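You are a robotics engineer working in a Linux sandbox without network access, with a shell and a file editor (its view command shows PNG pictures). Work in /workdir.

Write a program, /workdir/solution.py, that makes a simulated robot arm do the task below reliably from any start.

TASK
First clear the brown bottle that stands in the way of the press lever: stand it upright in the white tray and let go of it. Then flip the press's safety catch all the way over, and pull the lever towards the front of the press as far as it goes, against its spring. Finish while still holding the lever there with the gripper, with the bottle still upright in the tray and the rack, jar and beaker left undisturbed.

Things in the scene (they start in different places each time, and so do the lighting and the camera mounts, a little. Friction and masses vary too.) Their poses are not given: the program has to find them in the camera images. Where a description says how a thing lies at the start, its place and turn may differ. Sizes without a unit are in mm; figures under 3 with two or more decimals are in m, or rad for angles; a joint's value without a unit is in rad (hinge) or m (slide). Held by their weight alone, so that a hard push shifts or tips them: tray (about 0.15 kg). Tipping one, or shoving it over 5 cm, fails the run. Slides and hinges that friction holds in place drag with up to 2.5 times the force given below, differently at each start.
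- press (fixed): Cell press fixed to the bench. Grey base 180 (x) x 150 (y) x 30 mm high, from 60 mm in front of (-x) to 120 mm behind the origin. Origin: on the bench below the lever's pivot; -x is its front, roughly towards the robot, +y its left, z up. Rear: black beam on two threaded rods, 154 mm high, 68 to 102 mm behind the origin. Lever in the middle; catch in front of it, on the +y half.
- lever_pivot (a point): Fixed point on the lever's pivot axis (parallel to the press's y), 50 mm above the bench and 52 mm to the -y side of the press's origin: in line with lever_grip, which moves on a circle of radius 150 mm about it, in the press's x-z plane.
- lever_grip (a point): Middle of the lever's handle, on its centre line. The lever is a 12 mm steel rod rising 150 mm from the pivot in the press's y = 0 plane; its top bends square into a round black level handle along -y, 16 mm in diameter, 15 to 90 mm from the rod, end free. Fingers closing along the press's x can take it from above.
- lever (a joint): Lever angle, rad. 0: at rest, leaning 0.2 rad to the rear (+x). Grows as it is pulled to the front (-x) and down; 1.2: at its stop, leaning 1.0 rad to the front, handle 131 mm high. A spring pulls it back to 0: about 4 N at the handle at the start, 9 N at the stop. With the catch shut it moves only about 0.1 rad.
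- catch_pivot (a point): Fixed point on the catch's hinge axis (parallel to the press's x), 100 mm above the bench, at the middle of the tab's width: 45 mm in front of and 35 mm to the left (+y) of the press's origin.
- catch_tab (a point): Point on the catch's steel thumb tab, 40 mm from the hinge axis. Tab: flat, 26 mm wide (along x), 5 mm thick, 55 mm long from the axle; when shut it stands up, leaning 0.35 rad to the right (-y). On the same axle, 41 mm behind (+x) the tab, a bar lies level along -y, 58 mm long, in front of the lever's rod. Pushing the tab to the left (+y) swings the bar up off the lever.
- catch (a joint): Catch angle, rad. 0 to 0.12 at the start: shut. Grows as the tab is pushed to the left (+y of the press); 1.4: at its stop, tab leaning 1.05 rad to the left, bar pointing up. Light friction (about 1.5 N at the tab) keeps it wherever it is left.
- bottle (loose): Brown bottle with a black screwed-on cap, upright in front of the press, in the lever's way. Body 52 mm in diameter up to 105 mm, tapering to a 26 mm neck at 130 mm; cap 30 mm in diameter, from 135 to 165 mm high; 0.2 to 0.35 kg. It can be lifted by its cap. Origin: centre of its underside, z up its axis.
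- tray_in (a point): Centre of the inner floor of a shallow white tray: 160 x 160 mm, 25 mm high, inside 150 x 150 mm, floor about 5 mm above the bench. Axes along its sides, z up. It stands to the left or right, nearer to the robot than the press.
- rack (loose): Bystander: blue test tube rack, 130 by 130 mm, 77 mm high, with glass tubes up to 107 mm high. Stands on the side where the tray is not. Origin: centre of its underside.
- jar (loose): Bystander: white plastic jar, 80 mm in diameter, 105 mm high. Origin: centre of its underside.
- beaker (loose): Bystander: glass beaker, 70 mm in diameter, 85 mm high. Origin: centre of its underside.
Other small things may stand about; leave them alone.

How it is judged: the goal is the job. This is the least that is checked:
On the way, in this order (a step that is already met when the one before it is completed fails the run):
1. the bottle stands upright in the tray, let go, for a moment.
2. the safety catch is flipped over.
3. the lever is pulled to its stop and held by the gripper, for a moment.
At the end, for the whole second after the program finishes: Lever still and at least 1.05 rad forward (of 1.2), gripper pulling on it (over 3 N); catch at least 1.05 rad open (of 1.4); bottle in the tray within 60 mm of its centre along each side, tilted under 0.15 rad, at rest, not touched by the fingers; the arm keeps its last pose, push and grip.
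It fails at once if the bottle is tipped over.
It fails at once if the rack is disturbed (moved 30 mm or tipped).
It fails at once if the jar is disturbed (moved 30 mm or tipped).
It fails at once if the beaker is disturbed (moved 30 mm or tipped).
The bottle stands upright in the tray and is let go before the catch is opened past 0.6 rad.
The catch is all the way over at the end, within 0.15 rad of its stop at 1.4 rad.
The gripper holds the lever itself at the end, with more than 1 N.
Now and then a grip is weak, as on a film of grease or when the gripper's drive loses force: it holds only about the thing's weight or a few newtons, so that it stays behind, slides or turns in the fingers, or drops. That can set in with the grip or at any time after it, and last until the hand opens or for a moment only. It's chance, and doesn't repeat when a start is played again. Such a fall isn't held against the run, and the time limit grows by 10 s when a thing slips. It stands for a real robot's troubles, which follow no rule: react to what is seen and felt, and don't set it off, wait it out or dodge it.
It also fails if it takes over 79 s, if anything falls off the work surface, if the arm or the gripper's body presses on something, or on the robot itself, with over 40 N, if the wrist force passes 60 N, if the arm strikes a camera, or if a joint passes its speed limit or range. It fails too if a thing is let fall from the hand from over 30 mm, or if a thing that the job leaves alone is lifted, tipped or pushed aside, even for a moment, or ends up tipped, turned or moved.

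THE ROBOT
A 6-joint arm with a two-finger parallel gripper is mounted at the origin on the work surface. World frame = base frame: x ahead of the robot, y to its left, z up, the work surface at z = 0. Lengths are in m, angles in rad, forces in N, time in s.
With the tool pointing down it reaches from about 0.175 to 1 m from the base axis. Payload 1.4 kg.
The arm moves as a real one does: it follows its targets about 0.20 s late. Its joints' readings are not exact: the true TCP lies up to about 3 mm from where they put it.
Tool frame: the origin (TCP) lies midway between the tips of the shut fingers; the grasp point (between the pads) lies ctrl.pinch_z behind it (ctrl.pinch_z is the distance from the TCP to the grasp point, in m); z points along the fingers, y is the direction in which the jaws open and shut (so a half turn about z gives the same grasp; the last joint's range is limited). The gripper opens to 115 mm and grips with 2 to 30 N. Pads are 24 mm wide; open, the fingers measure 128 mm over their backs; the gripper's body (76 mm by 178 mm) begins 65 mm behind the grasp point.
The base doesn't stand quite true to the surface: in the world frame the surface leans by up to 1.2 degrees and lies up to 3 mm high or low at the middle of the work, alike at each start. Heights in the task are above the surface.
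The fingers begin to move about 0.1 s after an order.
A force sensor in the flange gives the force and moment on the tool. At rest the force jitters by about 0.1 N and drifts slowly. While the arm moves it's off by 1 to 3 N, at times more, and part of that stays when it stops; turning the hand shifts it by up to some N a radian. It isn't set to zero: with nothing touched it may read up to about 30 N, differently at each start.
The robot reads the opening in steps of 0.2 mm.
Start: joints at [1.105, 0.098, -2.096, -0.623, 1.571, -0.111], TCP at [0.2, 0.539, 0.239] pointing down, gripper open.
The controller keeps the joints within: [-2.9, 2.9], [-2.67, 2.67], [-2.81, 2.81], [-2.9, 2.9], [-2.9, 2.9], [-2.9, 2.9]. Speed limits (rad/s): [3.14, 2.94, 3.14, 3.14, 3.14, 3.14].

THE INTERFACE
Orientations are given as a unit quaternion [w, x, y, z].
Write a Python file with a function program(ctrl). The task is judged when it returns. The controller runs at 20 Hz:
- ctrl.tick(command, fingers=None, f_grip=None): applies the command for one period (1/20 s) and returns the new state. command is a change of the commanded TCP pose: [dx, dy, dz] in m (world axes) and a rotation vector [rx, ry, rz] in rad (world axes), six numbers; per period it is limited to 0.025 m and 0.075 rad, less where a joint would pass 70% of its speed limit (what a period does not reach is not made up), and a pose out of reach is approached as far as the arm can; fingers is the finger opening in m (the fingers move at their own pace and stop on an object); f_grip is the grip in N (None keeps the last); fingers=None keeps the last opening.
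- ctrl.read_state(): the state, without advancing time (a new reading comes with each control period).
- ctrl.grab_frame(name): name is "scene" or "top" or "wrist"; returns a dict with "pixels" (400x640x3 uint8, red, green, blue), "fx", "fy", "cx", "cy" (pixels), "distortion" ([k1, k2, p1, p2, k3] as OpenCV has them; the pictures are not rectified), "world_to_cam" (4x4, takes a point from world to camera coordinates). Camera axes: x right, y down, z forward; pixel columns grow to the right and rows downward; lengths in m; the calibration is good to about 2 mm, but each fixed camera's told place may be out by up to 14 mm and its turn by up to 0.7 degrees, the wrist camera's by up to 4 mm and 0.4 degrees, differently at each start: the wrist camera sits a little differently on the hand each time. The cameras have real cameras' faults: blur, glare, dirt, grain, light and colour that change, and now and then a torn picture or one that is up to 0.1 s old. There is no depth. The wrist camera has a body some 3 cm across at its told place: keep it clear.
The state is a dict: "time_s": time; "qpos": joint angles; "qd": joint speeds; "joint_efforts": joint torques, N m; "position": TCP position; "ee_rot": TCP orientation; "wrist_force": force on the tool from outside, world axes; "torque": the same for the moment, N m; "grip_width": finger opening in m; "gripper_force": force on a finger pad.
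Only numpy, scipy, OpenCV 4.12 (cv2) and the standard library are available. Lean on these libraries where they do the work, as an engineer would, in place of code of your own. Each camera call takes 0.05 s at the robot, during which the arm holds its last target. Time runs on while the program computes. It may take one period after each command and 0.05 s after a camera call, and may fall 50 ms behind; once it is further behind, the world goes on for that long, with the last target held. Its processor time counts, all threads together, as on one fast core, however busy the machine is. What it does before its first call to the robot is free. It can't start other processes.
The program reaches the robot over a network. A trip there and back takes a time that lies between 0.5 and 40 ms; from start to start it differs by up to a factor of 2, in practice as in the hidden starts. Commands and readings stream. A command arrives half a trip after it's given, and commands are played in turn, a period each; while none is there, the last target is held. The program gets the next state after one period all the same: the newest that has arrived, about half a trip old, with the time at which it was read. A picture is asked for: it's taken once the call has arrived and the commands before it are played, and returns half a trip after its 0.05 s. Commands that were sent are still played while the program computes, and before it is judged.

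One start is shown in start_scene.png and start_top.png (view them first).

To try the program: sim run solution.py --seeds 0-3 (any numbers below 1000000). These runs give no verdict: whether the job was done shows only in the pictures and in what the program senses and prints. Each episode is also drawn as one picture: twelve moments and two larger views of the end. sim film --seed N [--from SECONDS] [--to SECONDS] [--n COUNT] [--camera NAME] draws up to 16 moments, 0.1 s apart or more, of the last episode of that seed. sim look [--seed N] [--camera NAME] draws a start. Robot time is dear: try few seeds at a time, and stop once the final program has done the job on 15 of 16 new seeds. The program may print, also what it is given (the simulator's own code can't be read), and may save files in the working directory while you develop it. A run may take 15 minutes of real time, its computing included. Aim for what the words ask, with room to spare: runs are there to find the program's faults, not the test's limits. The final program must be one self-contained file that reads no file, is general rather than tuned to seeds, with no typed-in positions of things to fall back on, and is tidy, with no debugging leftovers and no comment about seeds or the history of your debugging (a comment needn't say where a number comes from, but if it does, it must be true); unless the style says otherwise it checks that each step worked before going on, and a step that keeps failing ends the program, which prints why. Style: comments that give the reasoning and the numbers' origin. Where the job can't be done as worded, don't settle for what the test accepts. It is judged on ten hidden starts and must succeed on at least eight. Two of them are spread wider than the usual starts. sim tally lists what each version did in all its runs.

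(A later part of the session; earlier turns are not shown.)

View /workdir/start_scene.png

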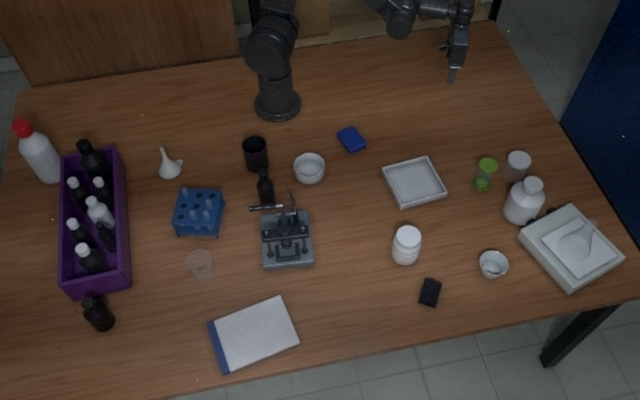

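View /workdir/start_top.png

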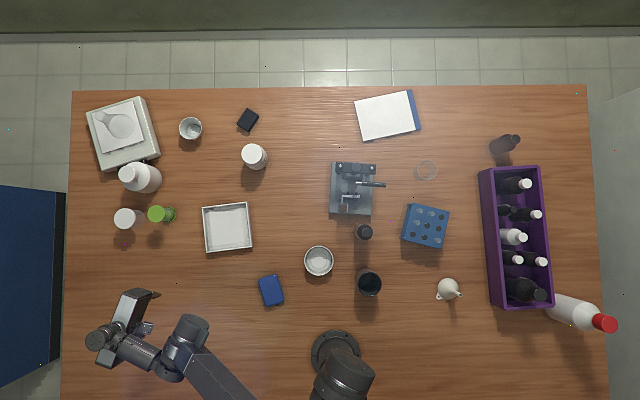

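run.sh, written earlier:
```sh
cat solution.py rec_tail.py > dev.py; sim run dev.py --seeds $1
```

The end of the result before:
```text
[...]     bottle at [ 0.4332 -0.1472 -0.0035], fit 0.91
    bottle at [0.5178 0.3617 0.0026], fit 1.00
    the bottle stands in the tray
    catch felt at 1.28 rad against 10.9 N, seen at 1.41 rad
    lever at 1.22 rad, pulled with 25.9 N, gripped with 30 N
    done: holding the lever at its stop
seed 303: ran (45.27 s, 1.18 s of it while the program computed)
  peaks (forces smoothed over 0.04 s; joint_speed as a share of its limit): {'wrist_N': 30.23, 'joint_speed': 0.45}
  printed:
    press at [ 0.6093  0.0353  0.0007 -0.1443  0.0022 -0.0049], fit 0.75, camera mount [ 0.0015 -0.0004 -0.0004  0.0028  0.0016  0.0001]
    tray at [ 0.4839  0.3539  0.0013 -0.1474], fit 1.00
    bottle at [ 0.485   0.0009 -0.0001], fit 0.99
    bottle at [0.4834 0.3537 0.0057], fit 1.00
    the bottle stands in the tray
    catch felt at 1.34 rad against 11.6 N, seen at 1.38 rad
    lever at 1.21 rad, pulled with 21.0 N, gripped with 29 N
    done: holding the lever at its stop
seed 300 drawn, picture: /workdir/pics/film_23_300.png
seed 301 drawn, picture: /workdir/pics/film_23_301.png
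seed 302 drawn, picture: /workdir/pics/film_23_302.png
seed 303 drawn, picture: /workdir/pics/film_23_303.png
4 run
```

```bash
cd /workdir; sim film --seed 300 --from 29.0 --to 32.5 --n 8 --camera wrist; python3 -c "
import cv2,numpy as np
cv2.imwrite('m.png',np.vstack([cv2.imread(f'pics/film_23_{s}.png')[675:] for s in (300,301,302)]))"
```

View /workdir/m.png

```text
picture: /workdir/pics/part_1_300.png
```

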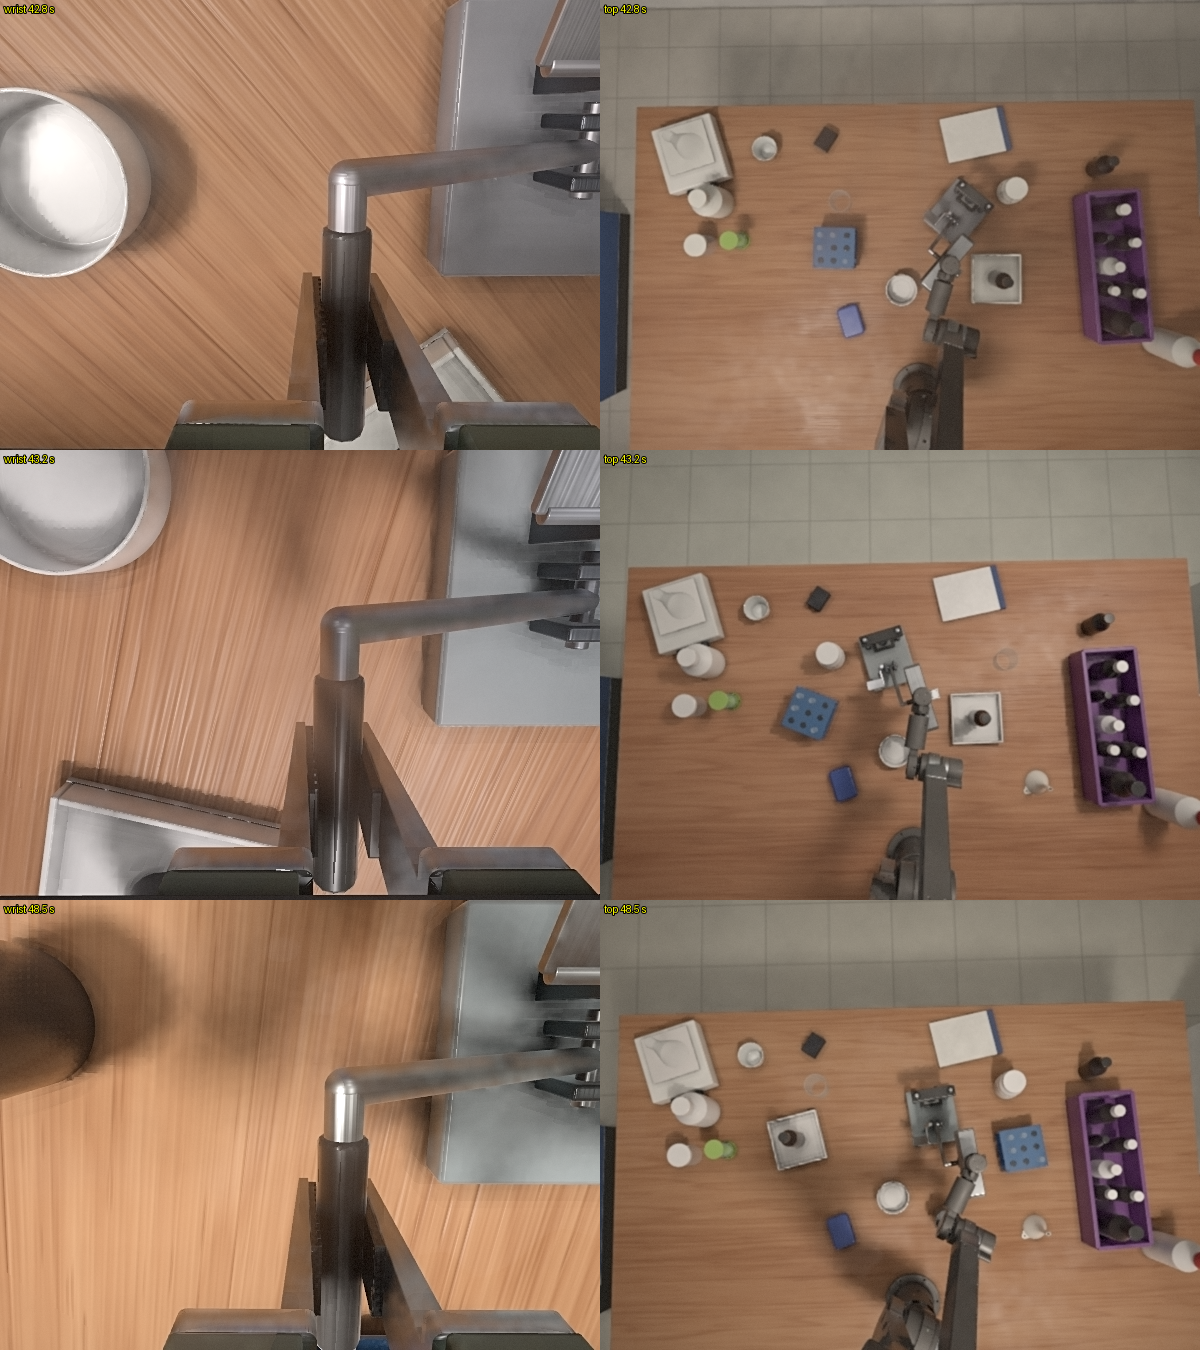

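```bash
cd /workdir; sim run solution.py --seeds 304-309 | grep -v drawn
```

```text
seed 304: ran (45.59 s, 1.23 s of it while the program computed)
  peaks (forces smoothed over 0.04 s; joint_speed as a share of its limit): {'wrist_N': 23.99, 'joint_speed': 0.45}
  printed:
    press at [ 0.6944  0.0875  0.0002 -0.1759  0.0016 -0.0066], fit 0.77, camera mount [-0.0011 -0.0008 -0.0003  0.0023 -0.0009  0.0002]
    tray at [ 0.3283  0.2936 -0.0011 -0.2493], fit 1.00
    bottle at [ 0.5652  0.0865 -0.0008], fit 0.98
    bottle at [0.3278 0.2934 0.003 ], fit 1.00
    the bottle stands in the tray
    catch felt at 1.30 rad against 10.1 N, seen at 1.41 rad
    lever at 1.21 rad, pulled with 19.5 N, gripped with 30 N
    done: holding the lever at its stop
seed 305: ran (42.58 s, 1.23 s of it while the program computed)
  peaks (forces smoothed over 0.04 s; joint_speed as a share of its limit): {'wrist_N': 34.46, 'joint_speed': 0.44}
  printed:
    press at [ 0.5352 -0.076  -0.002   0.0418  0.0019 -0.007 ], fit 0.79, camera mount [ 0.0004  0.0009  0.0011 -0.0002  0.0005 -0.0001]
    tray at [ 0.3365 -0.2861 -0.0037 -0.0991], fit 1.00
    bottle at [ 0.4074 -0.1126 -0.003 ], fit 0.98
    bottle at [ 0.3362 -0.2859  0.0012], fit 1.00
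    the bottle stands in the tray
    catch felt at 1.31 rad against 12.1 N, seen at 1.41 rad
    lever at 1.22 rad, pulled with 24.4 N, gripped with 30 N
    done: holding the lever at its stop
seed 306: ran (46.25 s, 1.22 s of it while the program computed)
  peaks (forces smoothed over 0.04 s; joint_speed as a share of its limit): {'wrist_N': 24.68, 'joint_speed': 0.44}
  printed:
    press at [ 0.6661  0.0843 -0.0009  0.1737  0.0044 -0.0101], fit 0.77, camera mount [ 0.0015  0.0022  0.001  -0.0001  0.0025  0.0002]
    tray at [ 0.3113  0.3523 -0.0029  0.2207], fit 1.00
    bottle at [ 0.5549  0.0424 -0.0023], fit 0.95
    bottle at [0.3108 0.3524 0.0016], fit 0.99
    the bottle stands in the tray
    catch felt at 1.29 rad against 10.9 N, seen at 1.41 rad
    lever at 1.22 rad, pulled with 20.6 N, gripped with 30 N
    done: holding the lever at its stop
seed 307: ran (43.68 s, 1.17 s of it while the program computed)
  peaks (forces smoothed over 0.04 s; joint_speed as a share of its limit): {'wrist_N': 35.81, 'joint_speed': 0.47}
  printed:
    press at [ 0.5117  0.138  -0.0008  0.7711  0.002  -0.007 ], fit 0.81, camera mount [ 0.0023 -0.0004  0.0003  0.0026  0.0039  0.0004]
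    tray at [ 0.3517  0.3036 -0.0011  0.2088], fit 1.00
    bottle at [ 0.4558  0.0127 -0.0015], fit 0.98
    bottle at [0.3513 0.3033 0.0033], fit 0.91
    the bottle stands in the tray
    catch felt at 1.33 rad against 10.9 N, seen at 1.41 rad
    lever at 1.22 rad, pulled with 25.5 N, gripped with 29 N
    done: holding the lever at its stop
seed 308: ran (45.25 s, 1.18 s of it while the program computed)
  peaks (forces smoothed over 0.04 s; joint_speed as a share of its limit): {'wrist_N': 33.63, 'joint_speed': 0.44}
  printed:
    press at [ 0.5404  0.1226  0.0012  0.3388  0.0005 -0.0039], fit 0.73, camera mount [-0.0018 -0.0016 -0.001   0.0032 -0.0029 -0.0001]
    tray at [ 0.4324 -0.3153  0.0007 -0.0487], fit 1.00
    bottle at [0.4386 0.0315 0.0007], fit 1.00
    bottle at [ 0.4319 -0.3145  0.0055], fit 0.99
    the bottle stands in the tray
    catch felt at 1.36 rad against 9.4 N, seen at 1.41 rad
    lever at 1.21 rad, pulled with 23.7 N, gripped with 30 N
    done: holding the lever at its stop
seed 309: ran (43.77 s, 1.2 s of it while the program computed)
  peaks (forces smoothed over 0.04 s; joint_speed as a share of its limit): {'wrist_N': 34.44, 'joint_speed': 0.43}
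  printed:
    press at [ 0.5177 -0.1552 -0.0004  0.1034 -0.0003 -0.0037], fit 0.80, camera mount [-0.0011 -0.0004  0.0001 -0.0002 -0.0007  0.0001]
    tray at [ 0.561  -0.361   0.0006  0.109 ], fit 1.00
    bottle at [ 0.3958 -0.1987 -0.0009], fit 0.92
    bottle at [ 0.5611 -0.3594  0.0048], fit 0.99
    the bottle stands in the tray
    catch felt at 1.35 rad against 9.8 N, seen at 1.41 rad
    lever at 1.21 rad, pulled with 26.6 N, gripped with 30 N
    done: holding the lever at its stop
6 run
```

```bash
cd /workdir; sim run solution.py --seeds 310-315 | grep -v drawn; ls pics | grep -E '_3[01][0-9]'
```

```text
seed 310: ran (44.06 s, 1.21 s of it while the program computed)
  peaks (forces smoothed over 0.04 s; joint_speed as a share of its limit): {'wrist_N': 31.79, 'joint_speed': 0.45}
  printed:
    press at [ 0.5449  0.1415 -0.0005  0.2675  0.0027 -0.0065], fit 0.78, camera mount [-0.0007 -0.0003  0.0002  0.0024  0.0002  0.0002]
    tray at [ 0.5496  0.3575  0.0009 -0.0053], fit 1.00
    bottle at [ 0.4349  0.0634 -0.0015], fit 0.98
    bottle at [0.5489 0.3574 0.005 ], fit 0.97
    the bottle stands in the tray
    catch felt at 1.33 rad against 10.3 N, seen at 1.41 rad
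    lever at 1.21 rad, pulled with 22.7 N, gripped with 29 N
    done: holding the lever at its stop
seed 311: ran (43.33 s, 1.18 s of it while the program computed)
  peaks (forces smoothed over 0.04 s; joint_speed as a share of its limit): {'wrist_N': 26.68, 'joint_speed': 0.43}
  printed:
    press at [ 0.6671 -0.0199 -0.0012  0.2819  0.0056 -0.0084], fit 0.80, camera mount [-0.0005  0.0001  0.0006  0.0024 -0.0009 -0.0001]
    tray at [ 0.5361  0.185  -0.0004  0.2303], fit 1.00
    bottle at [ 0.5505 -0.0792 -0.0026], fit 1.00
    bottle at [0.5357 0.185  0.0037], fit 1.00
    the bottle stands in the tray
    catch felt at 1.29 rad against 10.2 N, seen at 1.41 rad
    lever at 1.22 rad, pulled with 21.3 N, gripped with 30 N
    done: holding the lever at its stop
seed 312: ran (47.1 s, 1.23 s of it while the program computed)
  peaks (forces smoothed over 0.04 s; joint_speed as a share of its limit): {'wrist_N': 29.74, 'joint_speed': 0.45}
  printed:
    press at [ 0.5975 -0.0752  0.0006 -0.2725  0.0039 -0.0098], fit 0.78, camera mount [ 0.0022  0.0011 -0.      0.0024  0.0023 -0.    ]
    tray at [ 0.3914  0.3316  0.0005 -0.0834], fit 1.00
    bottle at [ 0.4672 -0.0867 -0.0007], fit 0.97
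    bottle at [0.3911 0.3313 0.0051], fit 0.99
    the bottle stands in the tray
    catch felt at 1.35 rad against 10.5 N, seen at 1.38 rad
    lever at 1.21 rad, pulled with 21.3 N, gripped with 30 N
    done: holding the lever at its stop
seed 313: ran (44.51 s, 1.23 s of it while the program computed)
  peaks (forces smoothed over 0.04 s; joint_speed as a share of its limit): {'wrist_N': 28.97, 'joint_speed': 0.44}
  printed:
    press at [ 0.6291  0.0018  0.0009  0.0062  0.0031 -0.006 ], fit 0.83, camera mount [-0.0007 -0.0008 -0.0006  0.0019 -0.001   0.0001]
    tray at [ 0.5063 -0.345  -0.     -0.1284], fit 1.00
    bottle at [ 0.508  -0.0419  0.    ], fit 0.97
    bottle at [ 0.5058 -0.3445  0.0041], fit 0.94
    the bottle stands in the tray
    catch felt at 1.35 rad against 10.7 N, seen at 1.41 rad
    lever at 1.21 rad, pulled with 21.4 N, gripped with 29 N
    done: holding the lever at its stop
seed 314: ran (48.41 s, 1.17 s of it while the program computed)
  peaks (forces smoothed over 0.04 s; joint_speed as a share of its limit): {'wrist_N': 30.65, 'joint_speed': 0.45}
  printed:
    press at [ 0.61    0.0741  0.0015 -0.2265  0.0049 -0.0082], fit 0.82, camera mount [-0.0007  0.0005 -0.0006  0.0013 -0.0014 -0.0002]
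    tray at [ 0.3928 -0.3957 -0.0025  0.0928], fit 0.57
    bottle at [0.4747 0.0589 0.0003], fit 0.90
    bottle at [ 0.3917 -0.3951  0.0024], fit 0.94
    the bottle stands in the tray
    catch felt at 1.35 rad against 10.5 N, seen at 1.38 rad
    lever at 1.21 rad, pulled with 22.5 N, gripped with 29 N
    done: holding the lever at its stop
seed 315: ran (43.39 s, 1.19 s of it while the program computed)
  peaks (forces smoothed over 0.04 s; joint_speed as a share of its limit): {'wrist_N': 35.15, 'joint_speed': 0.43}
  printed:
    press at [ 0.5275  0.0866 -0.0002  0.5279  0.0028 -0.0083], fit 0.79, camera mount [ 0.      0.002   0.0006 -0.0012  0.0006  0.    ]
    tray at [ 0.5819 -0.1927  0.      0.1416], fit 1.00
    bottle at [ 0.4414  0.0044 -0.0013], fit 0.98
    bottle at [ 0.5809 -0.1917  0.0043], fit 1.00
    the bottle stands in the tray
    catch felt at 1.35 rad against 12.8 N, seen at 1.41 rad
    lever at 1.21 rad, pulled with 25.9 N, gripped with 29 N
    done: holding the lever at its stop
6 run
film_23_300.png
film_23_301.png
film_23_302.png
film_23_303.png
film_29_304.png
film_29_305.png
film_29_306.png
film_29_307.png
film_29_308.png
film_29_309.png
film_35_310.png
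film_35_311.png
film_35_312.png
film_35_313.png
film_35_314.png
film_35_315.png
part_1_300.png
```

```bash
cd /workdir; python3 -c "
import cv2,numpy as np,glob
F=sorted(glob.glob('pics/film_*_3[01][0-9].png'),key=lambda f:f[-7:])
T=[]
for f in F:
    im=cv2.imread(f); a,b=im[30:215,:300],im[480:665,900:1200]; t=np.hstack([a,b]).copy(); cv2.putText(t,f[-7:-4],(3,15),0,.5,(0,255,255)); T.append(cv2.resize(t,None,fx=1.25,fy=1.25))
cv2.imwrite('m.png',np.vstack([np.hstack(T[i:i+2]) for i in range(0,16,2)]))"; sim film --seed 314 --from 9.5 --to 12.5 --n 6 --camera wrist; sim tally
```

View /workdir/m.png

View /workdir/pics/part_2_314.png

```text
picture: /workdir/pics/part_2_314.png
version 1, probe0.py: 1 runs, on seeds 1; peak wrist force 0 N, highest fall 0 mm, largest shift of a thing to be left alone 0 mm
version 2, probe1.py: 3 runs, on seeds 1-3; peak wrist force 1 N, highest fall 0 mm, largest shift of a thing to be left alone 0 mm
version 3, dev.py: 1 runs, on seeds 1; peak wrist force 35 N, highest fall 0 mm, largest shift of a thing to be left alone 0 mm
version 4, dev.py: 4 runs, on seeds 2-5; peak wrist force 32 N, highest fall 0 mm, largest shift of a thing to be left alone 0 mm
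version 5, dev.py: 4 runs, on seeds 6-9; peak wrist force 34 N, highest fall 0 mm, largest shift of a thing to be left alone 0 mm
version 6, dev_inj.py: 1 runs, on seeds 10; peak wrist force 35 N, highest fall 0 mm, largest shift of a thing to be left alone 0 mm
version 7, dev_inj.py: 1 runs, on seeds 11; peak wrist force 36 N, highest fall 0 mm, largest shift of a thing to be left alone 0 mm
version 8, dev.py: 4 runs, on seeds 200-203; peak wrist force 32 N, highest fall 0 mm, largest shift of a thing to be left alone 0 mm
version 9, solution.py as it stands: 16 runs, on seeds 300-315; peak wrist force 36 N, highest fall 0 mm, largest shift of a thing to be left alone 0 mm
```

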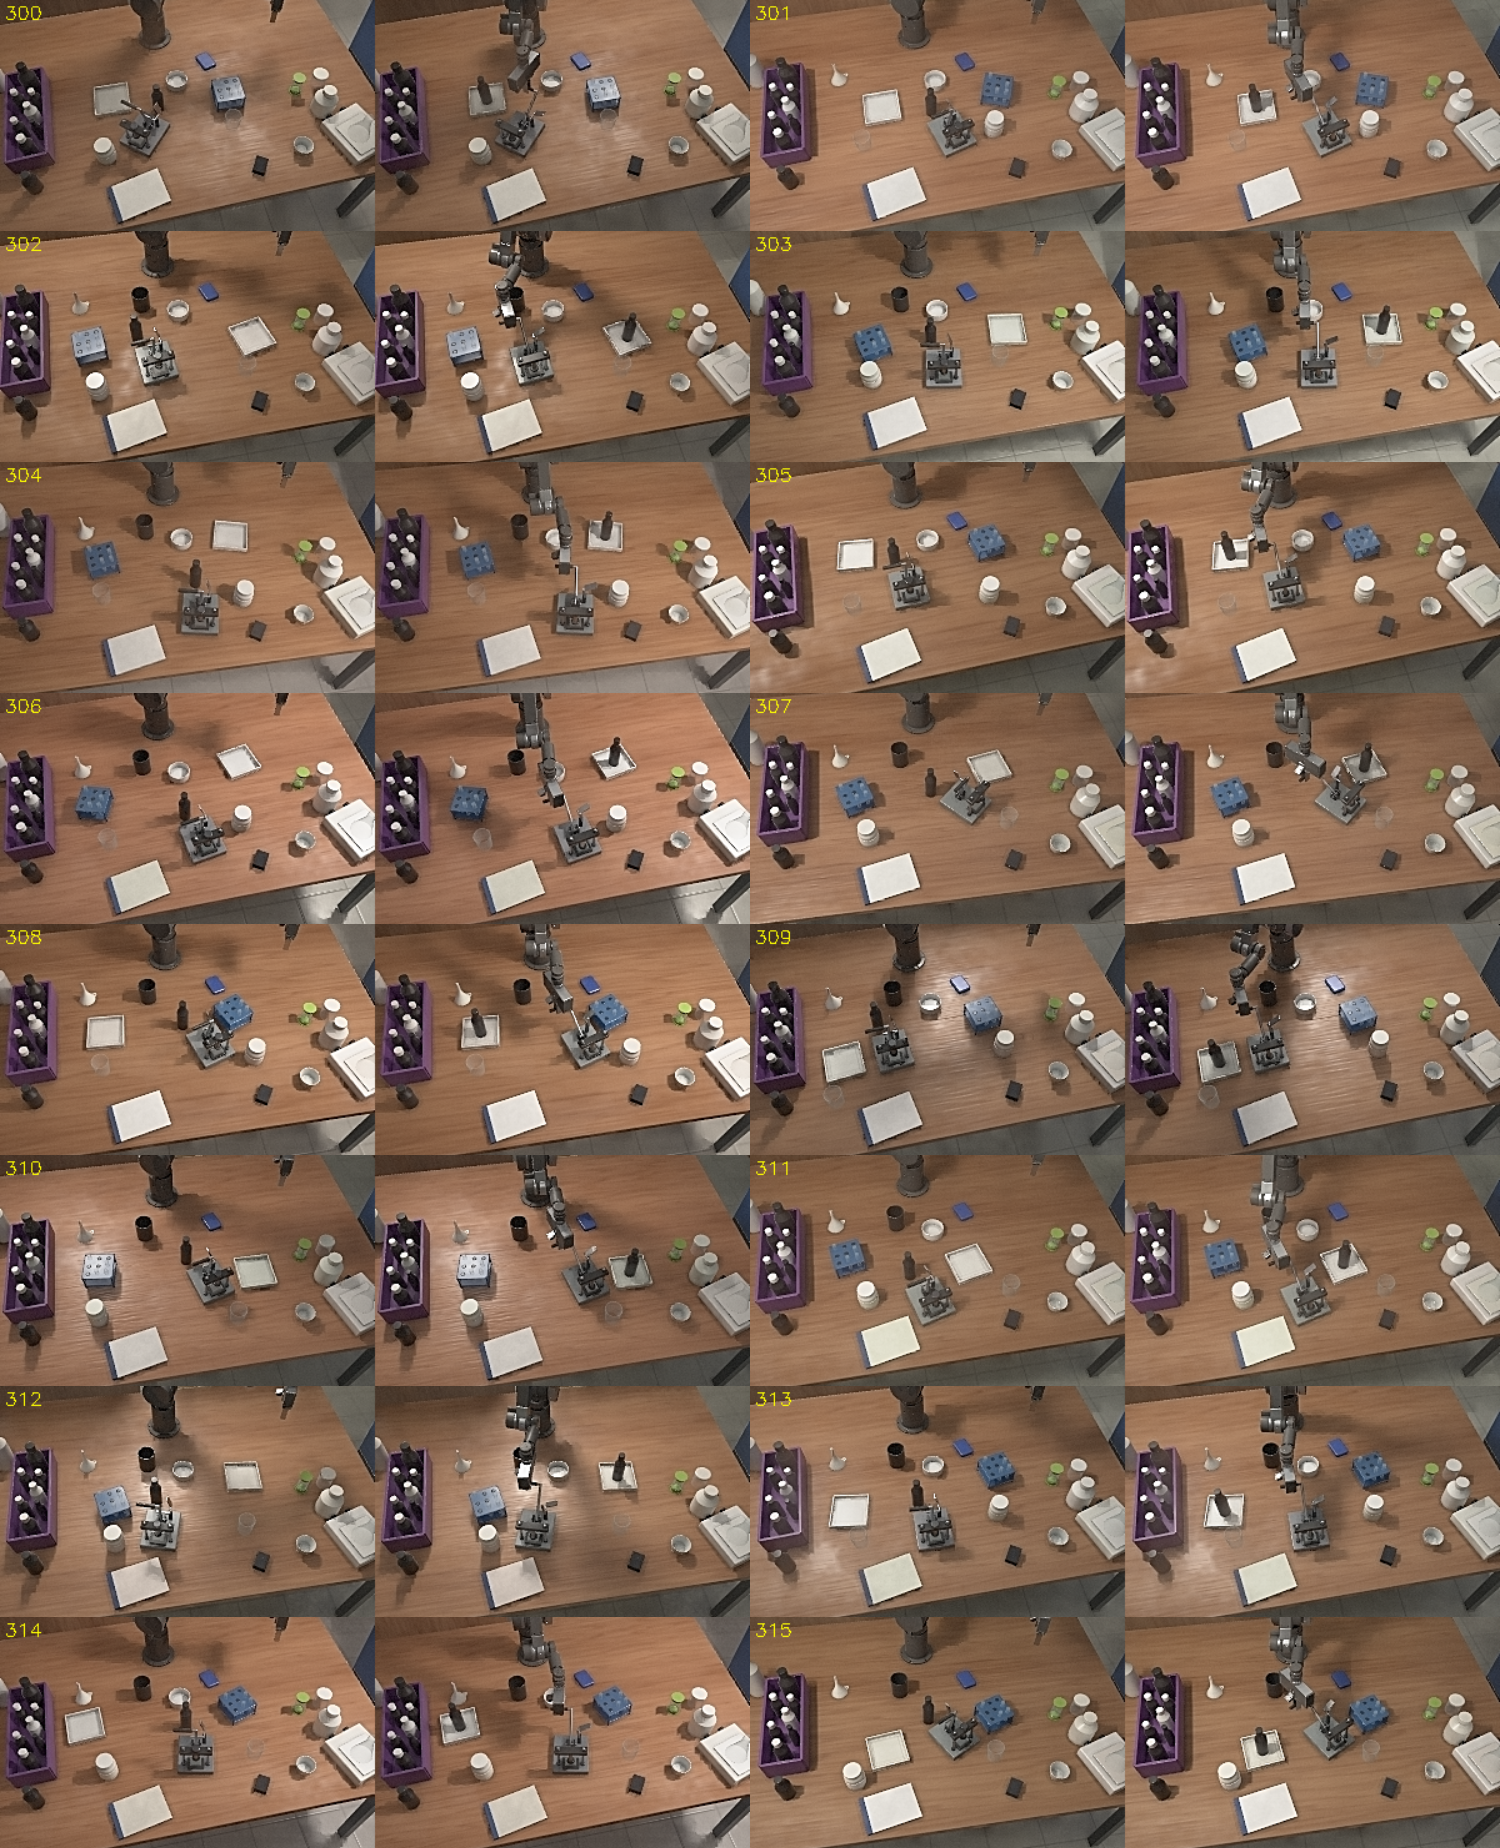

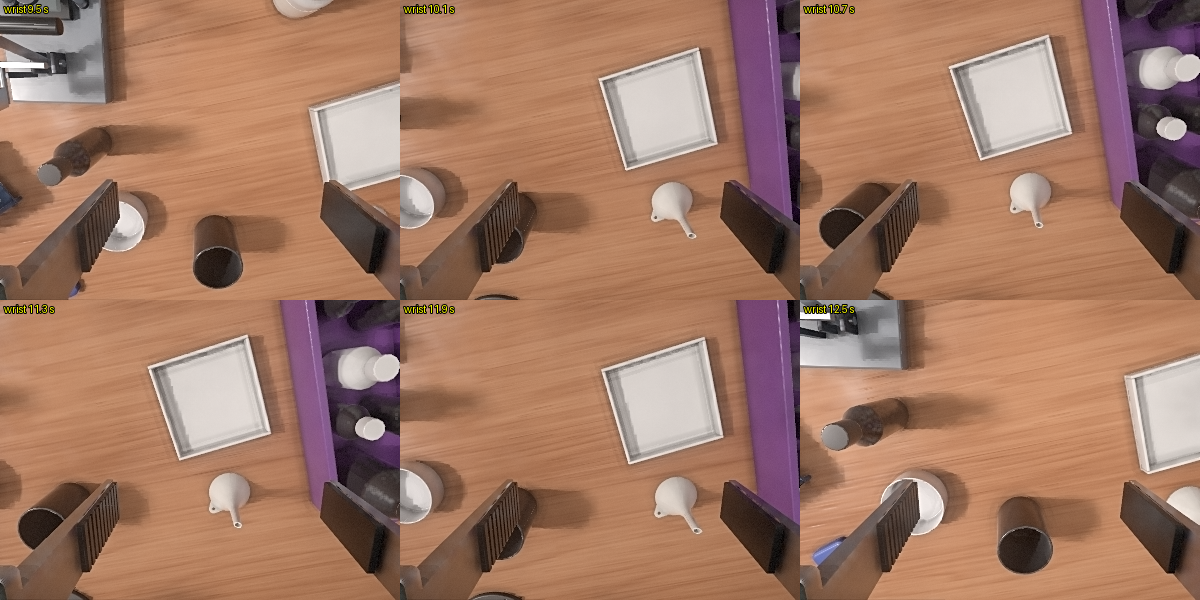

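```bash
cd /workdir; sed -n '/^# -* the catch/,$p' solution.py; grep -nE 'open\(|pickle|seed|import' solution.py; mkdir -p scratch; mv t*.py ed*.py probe*.py dev*.py inj.py rec_tail.py rep.py show.py vis.py run.sh looks*.txt m*.png data scratch/; ls
```

```text
# ----------------------------------------------------------------------------- the catch

TAB_RADIUS = 0.040  # where the fingertip presses, 15 mm short of the tab's end
TAB_HALF, FINGER = 0.0025, 0.0065  # half the tab's thickness; a finger's, (128 - 115) / 2 mm


def catch_push(angle):
    """TCP place at which the shut fingers' back edge rests on the tab, and the way it pushes."""
    s, c = np.sin(angle - CATCH_LEAN), np.cos(angle - CATCH_LEAN)
    along, normal = np.array([0, s, c]), np.array([0, c, -s])
    return CATCH_PIVOT + TAB_RADIUS * along - TAB_HALF * normal - (0, FINGER, 0), normal


def seen_catch_angle(view, press):
    """The angle at which the outlines of the catch's tab and bar best match a view from above.

    Bare steel may show brighter or darker than what is behind it, so any step counts."""
    tab = box((-0.013, 0.013), (-0.0025, 0.0025), (0, 0.055))
    tab = Rotation.from_euler("x", CATCH_LEAN).apply(tab)
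    bar = box((0.037, 0.045), (-0.058, 0), (-0.004, 0.004))  # taken to be 8 mm thick
    shifts = box((-1.5, 0, 1.5), (-1.5, 0, 1.5), (0,))[:, None, :2]  # pixels of error in the pose
    angles, scores = np.arange(0, CATCH_STOP + 0.21, 0.03), []
    for angle in angles:
        score = 0
        for part in (tab, bar):
            model = [(Rotation.from_euler("x", -angle).apply(part) + CATCH_PIVOT, (0.7, 1.0))]
            pts, normals, weights = view.outline(model, press, spacing=2.0)
            px = view.project(place(press, pts)) + shifts
            steps = sum(np.abs(view.contrast(px, normals, weights * one, 1.5)) for one in np.eye(2))
            score += np.minimum(steps, 0.3).sum(1) / max(len(pts), 10)
        scores.append(score.max())
    return angles[np.argmax(scores)]


def flip_catch(arm, press):
    """Sweep the shut fingertips along the tab's arc until they feel its stop, then look."""
    for attempt in range(3):
        # The shut tab's end leans out to y = 14 mm: come down 12 mm clear of it.
        beside = place(press, (CATCH_PIVOT[0], -0.005, 0.138))
        arm.rise(CLEAR_Z)
        arm.move(np.r_[beside[:2], CLEAR_Z], hand_down(press[3]), fingers=0.0)
        if not arm.descend(beside):
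            print("the hand met something on its way down to the catch")
            continue
        arm.tare()
        angle, pushes, stopped = CATCH_LEAN, [], False
        arm.move(place(press, catch_push(angle)[0]), speed=0.06)
        while angle < CATCH_STOP + 0.35 and not stopped:
            angle += DT * (0.9 if angle < CATCH_STOP - 0.2 else 0.25)
            point, normal = catch_push(angle)
            arm.step(place(press, point))
            pushes.append(-arm.force @ axes(press).apply(normal))
            # The median is the hinge's friction plus the sensor's error; the stop comes on top.
            stopped = pushes[-1] > min(np.median(pushes) + 6.0, 14.0)
        _, y, z = local(press, arm.position) + (0, FINGER, 0) - CATCH_PIVOT
        reached = CATCH_LEAN + np.arctan2(y, z) + np.arcsin(TAB_HALF / np.hypot(y, z))
        arm.move(arm.target - 0.02 * axes(press).apply(normal))
        arm.rise(CLEAR_Z)
        seen = seen_catch_angle(arm.look(), press)
        print(f"catch felt at {reached:.2f} rad against {pushes[-1]:.1f} N, seen at {seen:.2f} rad")
        # The camera is the better gauge (0.2 rad is only 8 mm at the fingertip), but glare can
        # fool it: after a second push, a hard stop felt at about the right place also counts.
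        if stopped and (seen > CATCH_STOP - 0.1 or (attempt > 0 and reached > CATCH_STOP - 0.2)):
            return
    raise Failed("the catch did not reach its stop")


# ----------------------------------------------------------------------------- the lever

HANDLE_DEPTH = 0.018  # of the fingertips below the handle's centre; they clear the beam's nuts
HANDLE_GRIP = 30.0  # at the stop the spring may load the rear finger with 9 N / cos(1.0) = 17 N
GRASP_ANGLE = 0.03  # 4.5 mm early: the jaws then draw the lever off its rest, not into it


def holds_handle(arm):
    return 0.012 < arm.width < 0.020 and not arm.weak(HANDLE_GRIP)


def grasp_lever(arm, press):
    grasp = place(press, lever_grip(GRASP_ANGLE)) - HANDLE_DEPTH * UP
    arm.rise(CLEAR_Z)
    arm.move(np.r_[grasp[:2], CLEAR_Z], hand_down(press[3] + np.pi / 2), fingers=0.048)
    if not arm.descend(grasp):
        print("the hand met something on its way down to the handle")
        return False
    arm.tare()
    arm.fingers(0.0, grip=HANDLE_GRIP)
    if not holds_handle(arm):
        print(f"no firm grip on the handle; the fingers are {arm.width * 1000:.0f} mm apart")
    return holds_handle(arm)


class LeverPull:
    """Leads the gripped handle along its arc. The hand stays upright: the handle turns in it."""

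    def __init__(self, arm, press):
        self.arm, self.press = arm, press
        self.angle = GRASP_ANGLE
        self.offset = arm.target - place(press, lever_grip(self.angle))

    @property
    def reached(self):
        """The lever's angle, as the hand's measured place gives it."""
        x, _, z = local(self.press, self.arm.position + HANDLE_DEPTH * UP) - LEVER_PIVOT
        return LEVER_LEAN + np.arctan2(-x, z)

    @property
    def near_stop(self):
        return self.reached > LEVER_STOP - 0.08  # 12 mm at the handle, well over the pose's error

    @property
    def travel(self):
        return axes(self.press).apply(lever_axes(self.reached)[1])

    @property
    def pull(self):
        return -self.arm.force @ self.travel

    @property
    def across(self):
        return self.arm.force + self.pull * self.travel

    def advance(self, rate):
        """Move on along the arc for one period, yielding to force across it."""
        size = np.linalg.norm(self.across)
        if size > 4.0:  # less than that may be the sensor's own error
            # 0.5 mm/s per N is half the gain at which the stiff, late arm would oscillate.
            self.offset += self.across / size * min(size - 4.0, 20.0) * 0.0005 * DT
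        self.angle += rate * DT
        self.arm.step(place(self.press, lever_grip(self.angle)) + self.offset)

    def to_stop(self):
        """Pull, slowly at the end, until the force is well above the spring's 9 N."""
        rate = 0.0
        while holds_handle(self.arm) and self.angle < LEVER_STOP + 0.2:
            if self.pull > (17.0 if self.near_stop else 26.0):  # the latter: blocked on the way
                return True
            rate = min(rate + 0.06, np.clip(2.5 * (LEVER_STOP + 0.03 - self.angle), 0.07, 0.5))
            self.advance(rate)
        return False

    def held(self, seconds):
        """Stand still, and tell whether the lever stayed firmly held at its stop."""
        for _ in range(round(seconds / DT)):
            self.arm.step()
            if not (holds_handle(self.arm) and self.pull > 6.0 and self.near_stop):
                return False
        return True

    def to_rest(self):
        """Lead the lever back, so that it doesn't snap back when the hand opens."""
        for _ in range(round(8.0 / DT)):
            if self.angle < 0.08 or self.arm.width < 0.008:
                break
            # A handle that has pushed the fingers apart may snag on a pad: wait while yielding.
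            self.advance(-0.5 if np.linalg.norm(self.across) < 12.0 else 0.0)
        self.arm.settle()


def pull_lever(arm, press):
    for _ in range(4):
        if grasp_lever(arm, press):
            lever = LeverPull(arm, press)
            held = lever.to_stop() and lever.held(1.0)
            print(f"lever at {lever.reached:.2f} rad, pulled with {lever.pull:.1f} N, "
                  f"gripped with {arm.state['gripper_force']:.0f} N")
            if held:
                return
            lever.to_rest()
        arm.fingers(0.048)
    raise Failed("the lever could not be held at its stop")


def program(ctrl):
    np.set_printoptions(suppress=True)
    arm = Arm(ctrl)
    try:
        overviews = [arm.view("top"), arm.view("scene")]
        arm.rise(SURVEY_Z)
        press, views = find_press(arm, overviews)
        # The handle sweeps over the bench up to 134 mm in front of the press's origin, from 0 to
        # 90 mm to its right, and the base ends at 60 mm: the bottle in its way stands about there.
        bottle, share = fit_bottle(views, on_bench(press, place(press, (-0.14, -0.04, 0))), 0.08)
        tray = find_tray(arm, overviews, press)
        clear_bottle(arm, overviews[0], press, tray, bottle, share > GOOD_BOTTLE_FIT)
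        flip_catch(arm, press)
        pull_lever(arm, press)
        print("done: holding the lever at its stop")
    except Failed as reason:
        print(f"giving up: {reason}")
7:import cv2
8:import numpy as np
9:from scipy import ndimage, optimize
10:from scipy.spatial.transform import Rotation
pics
scratch
solution.py
start_scene.png
start_top.png
```

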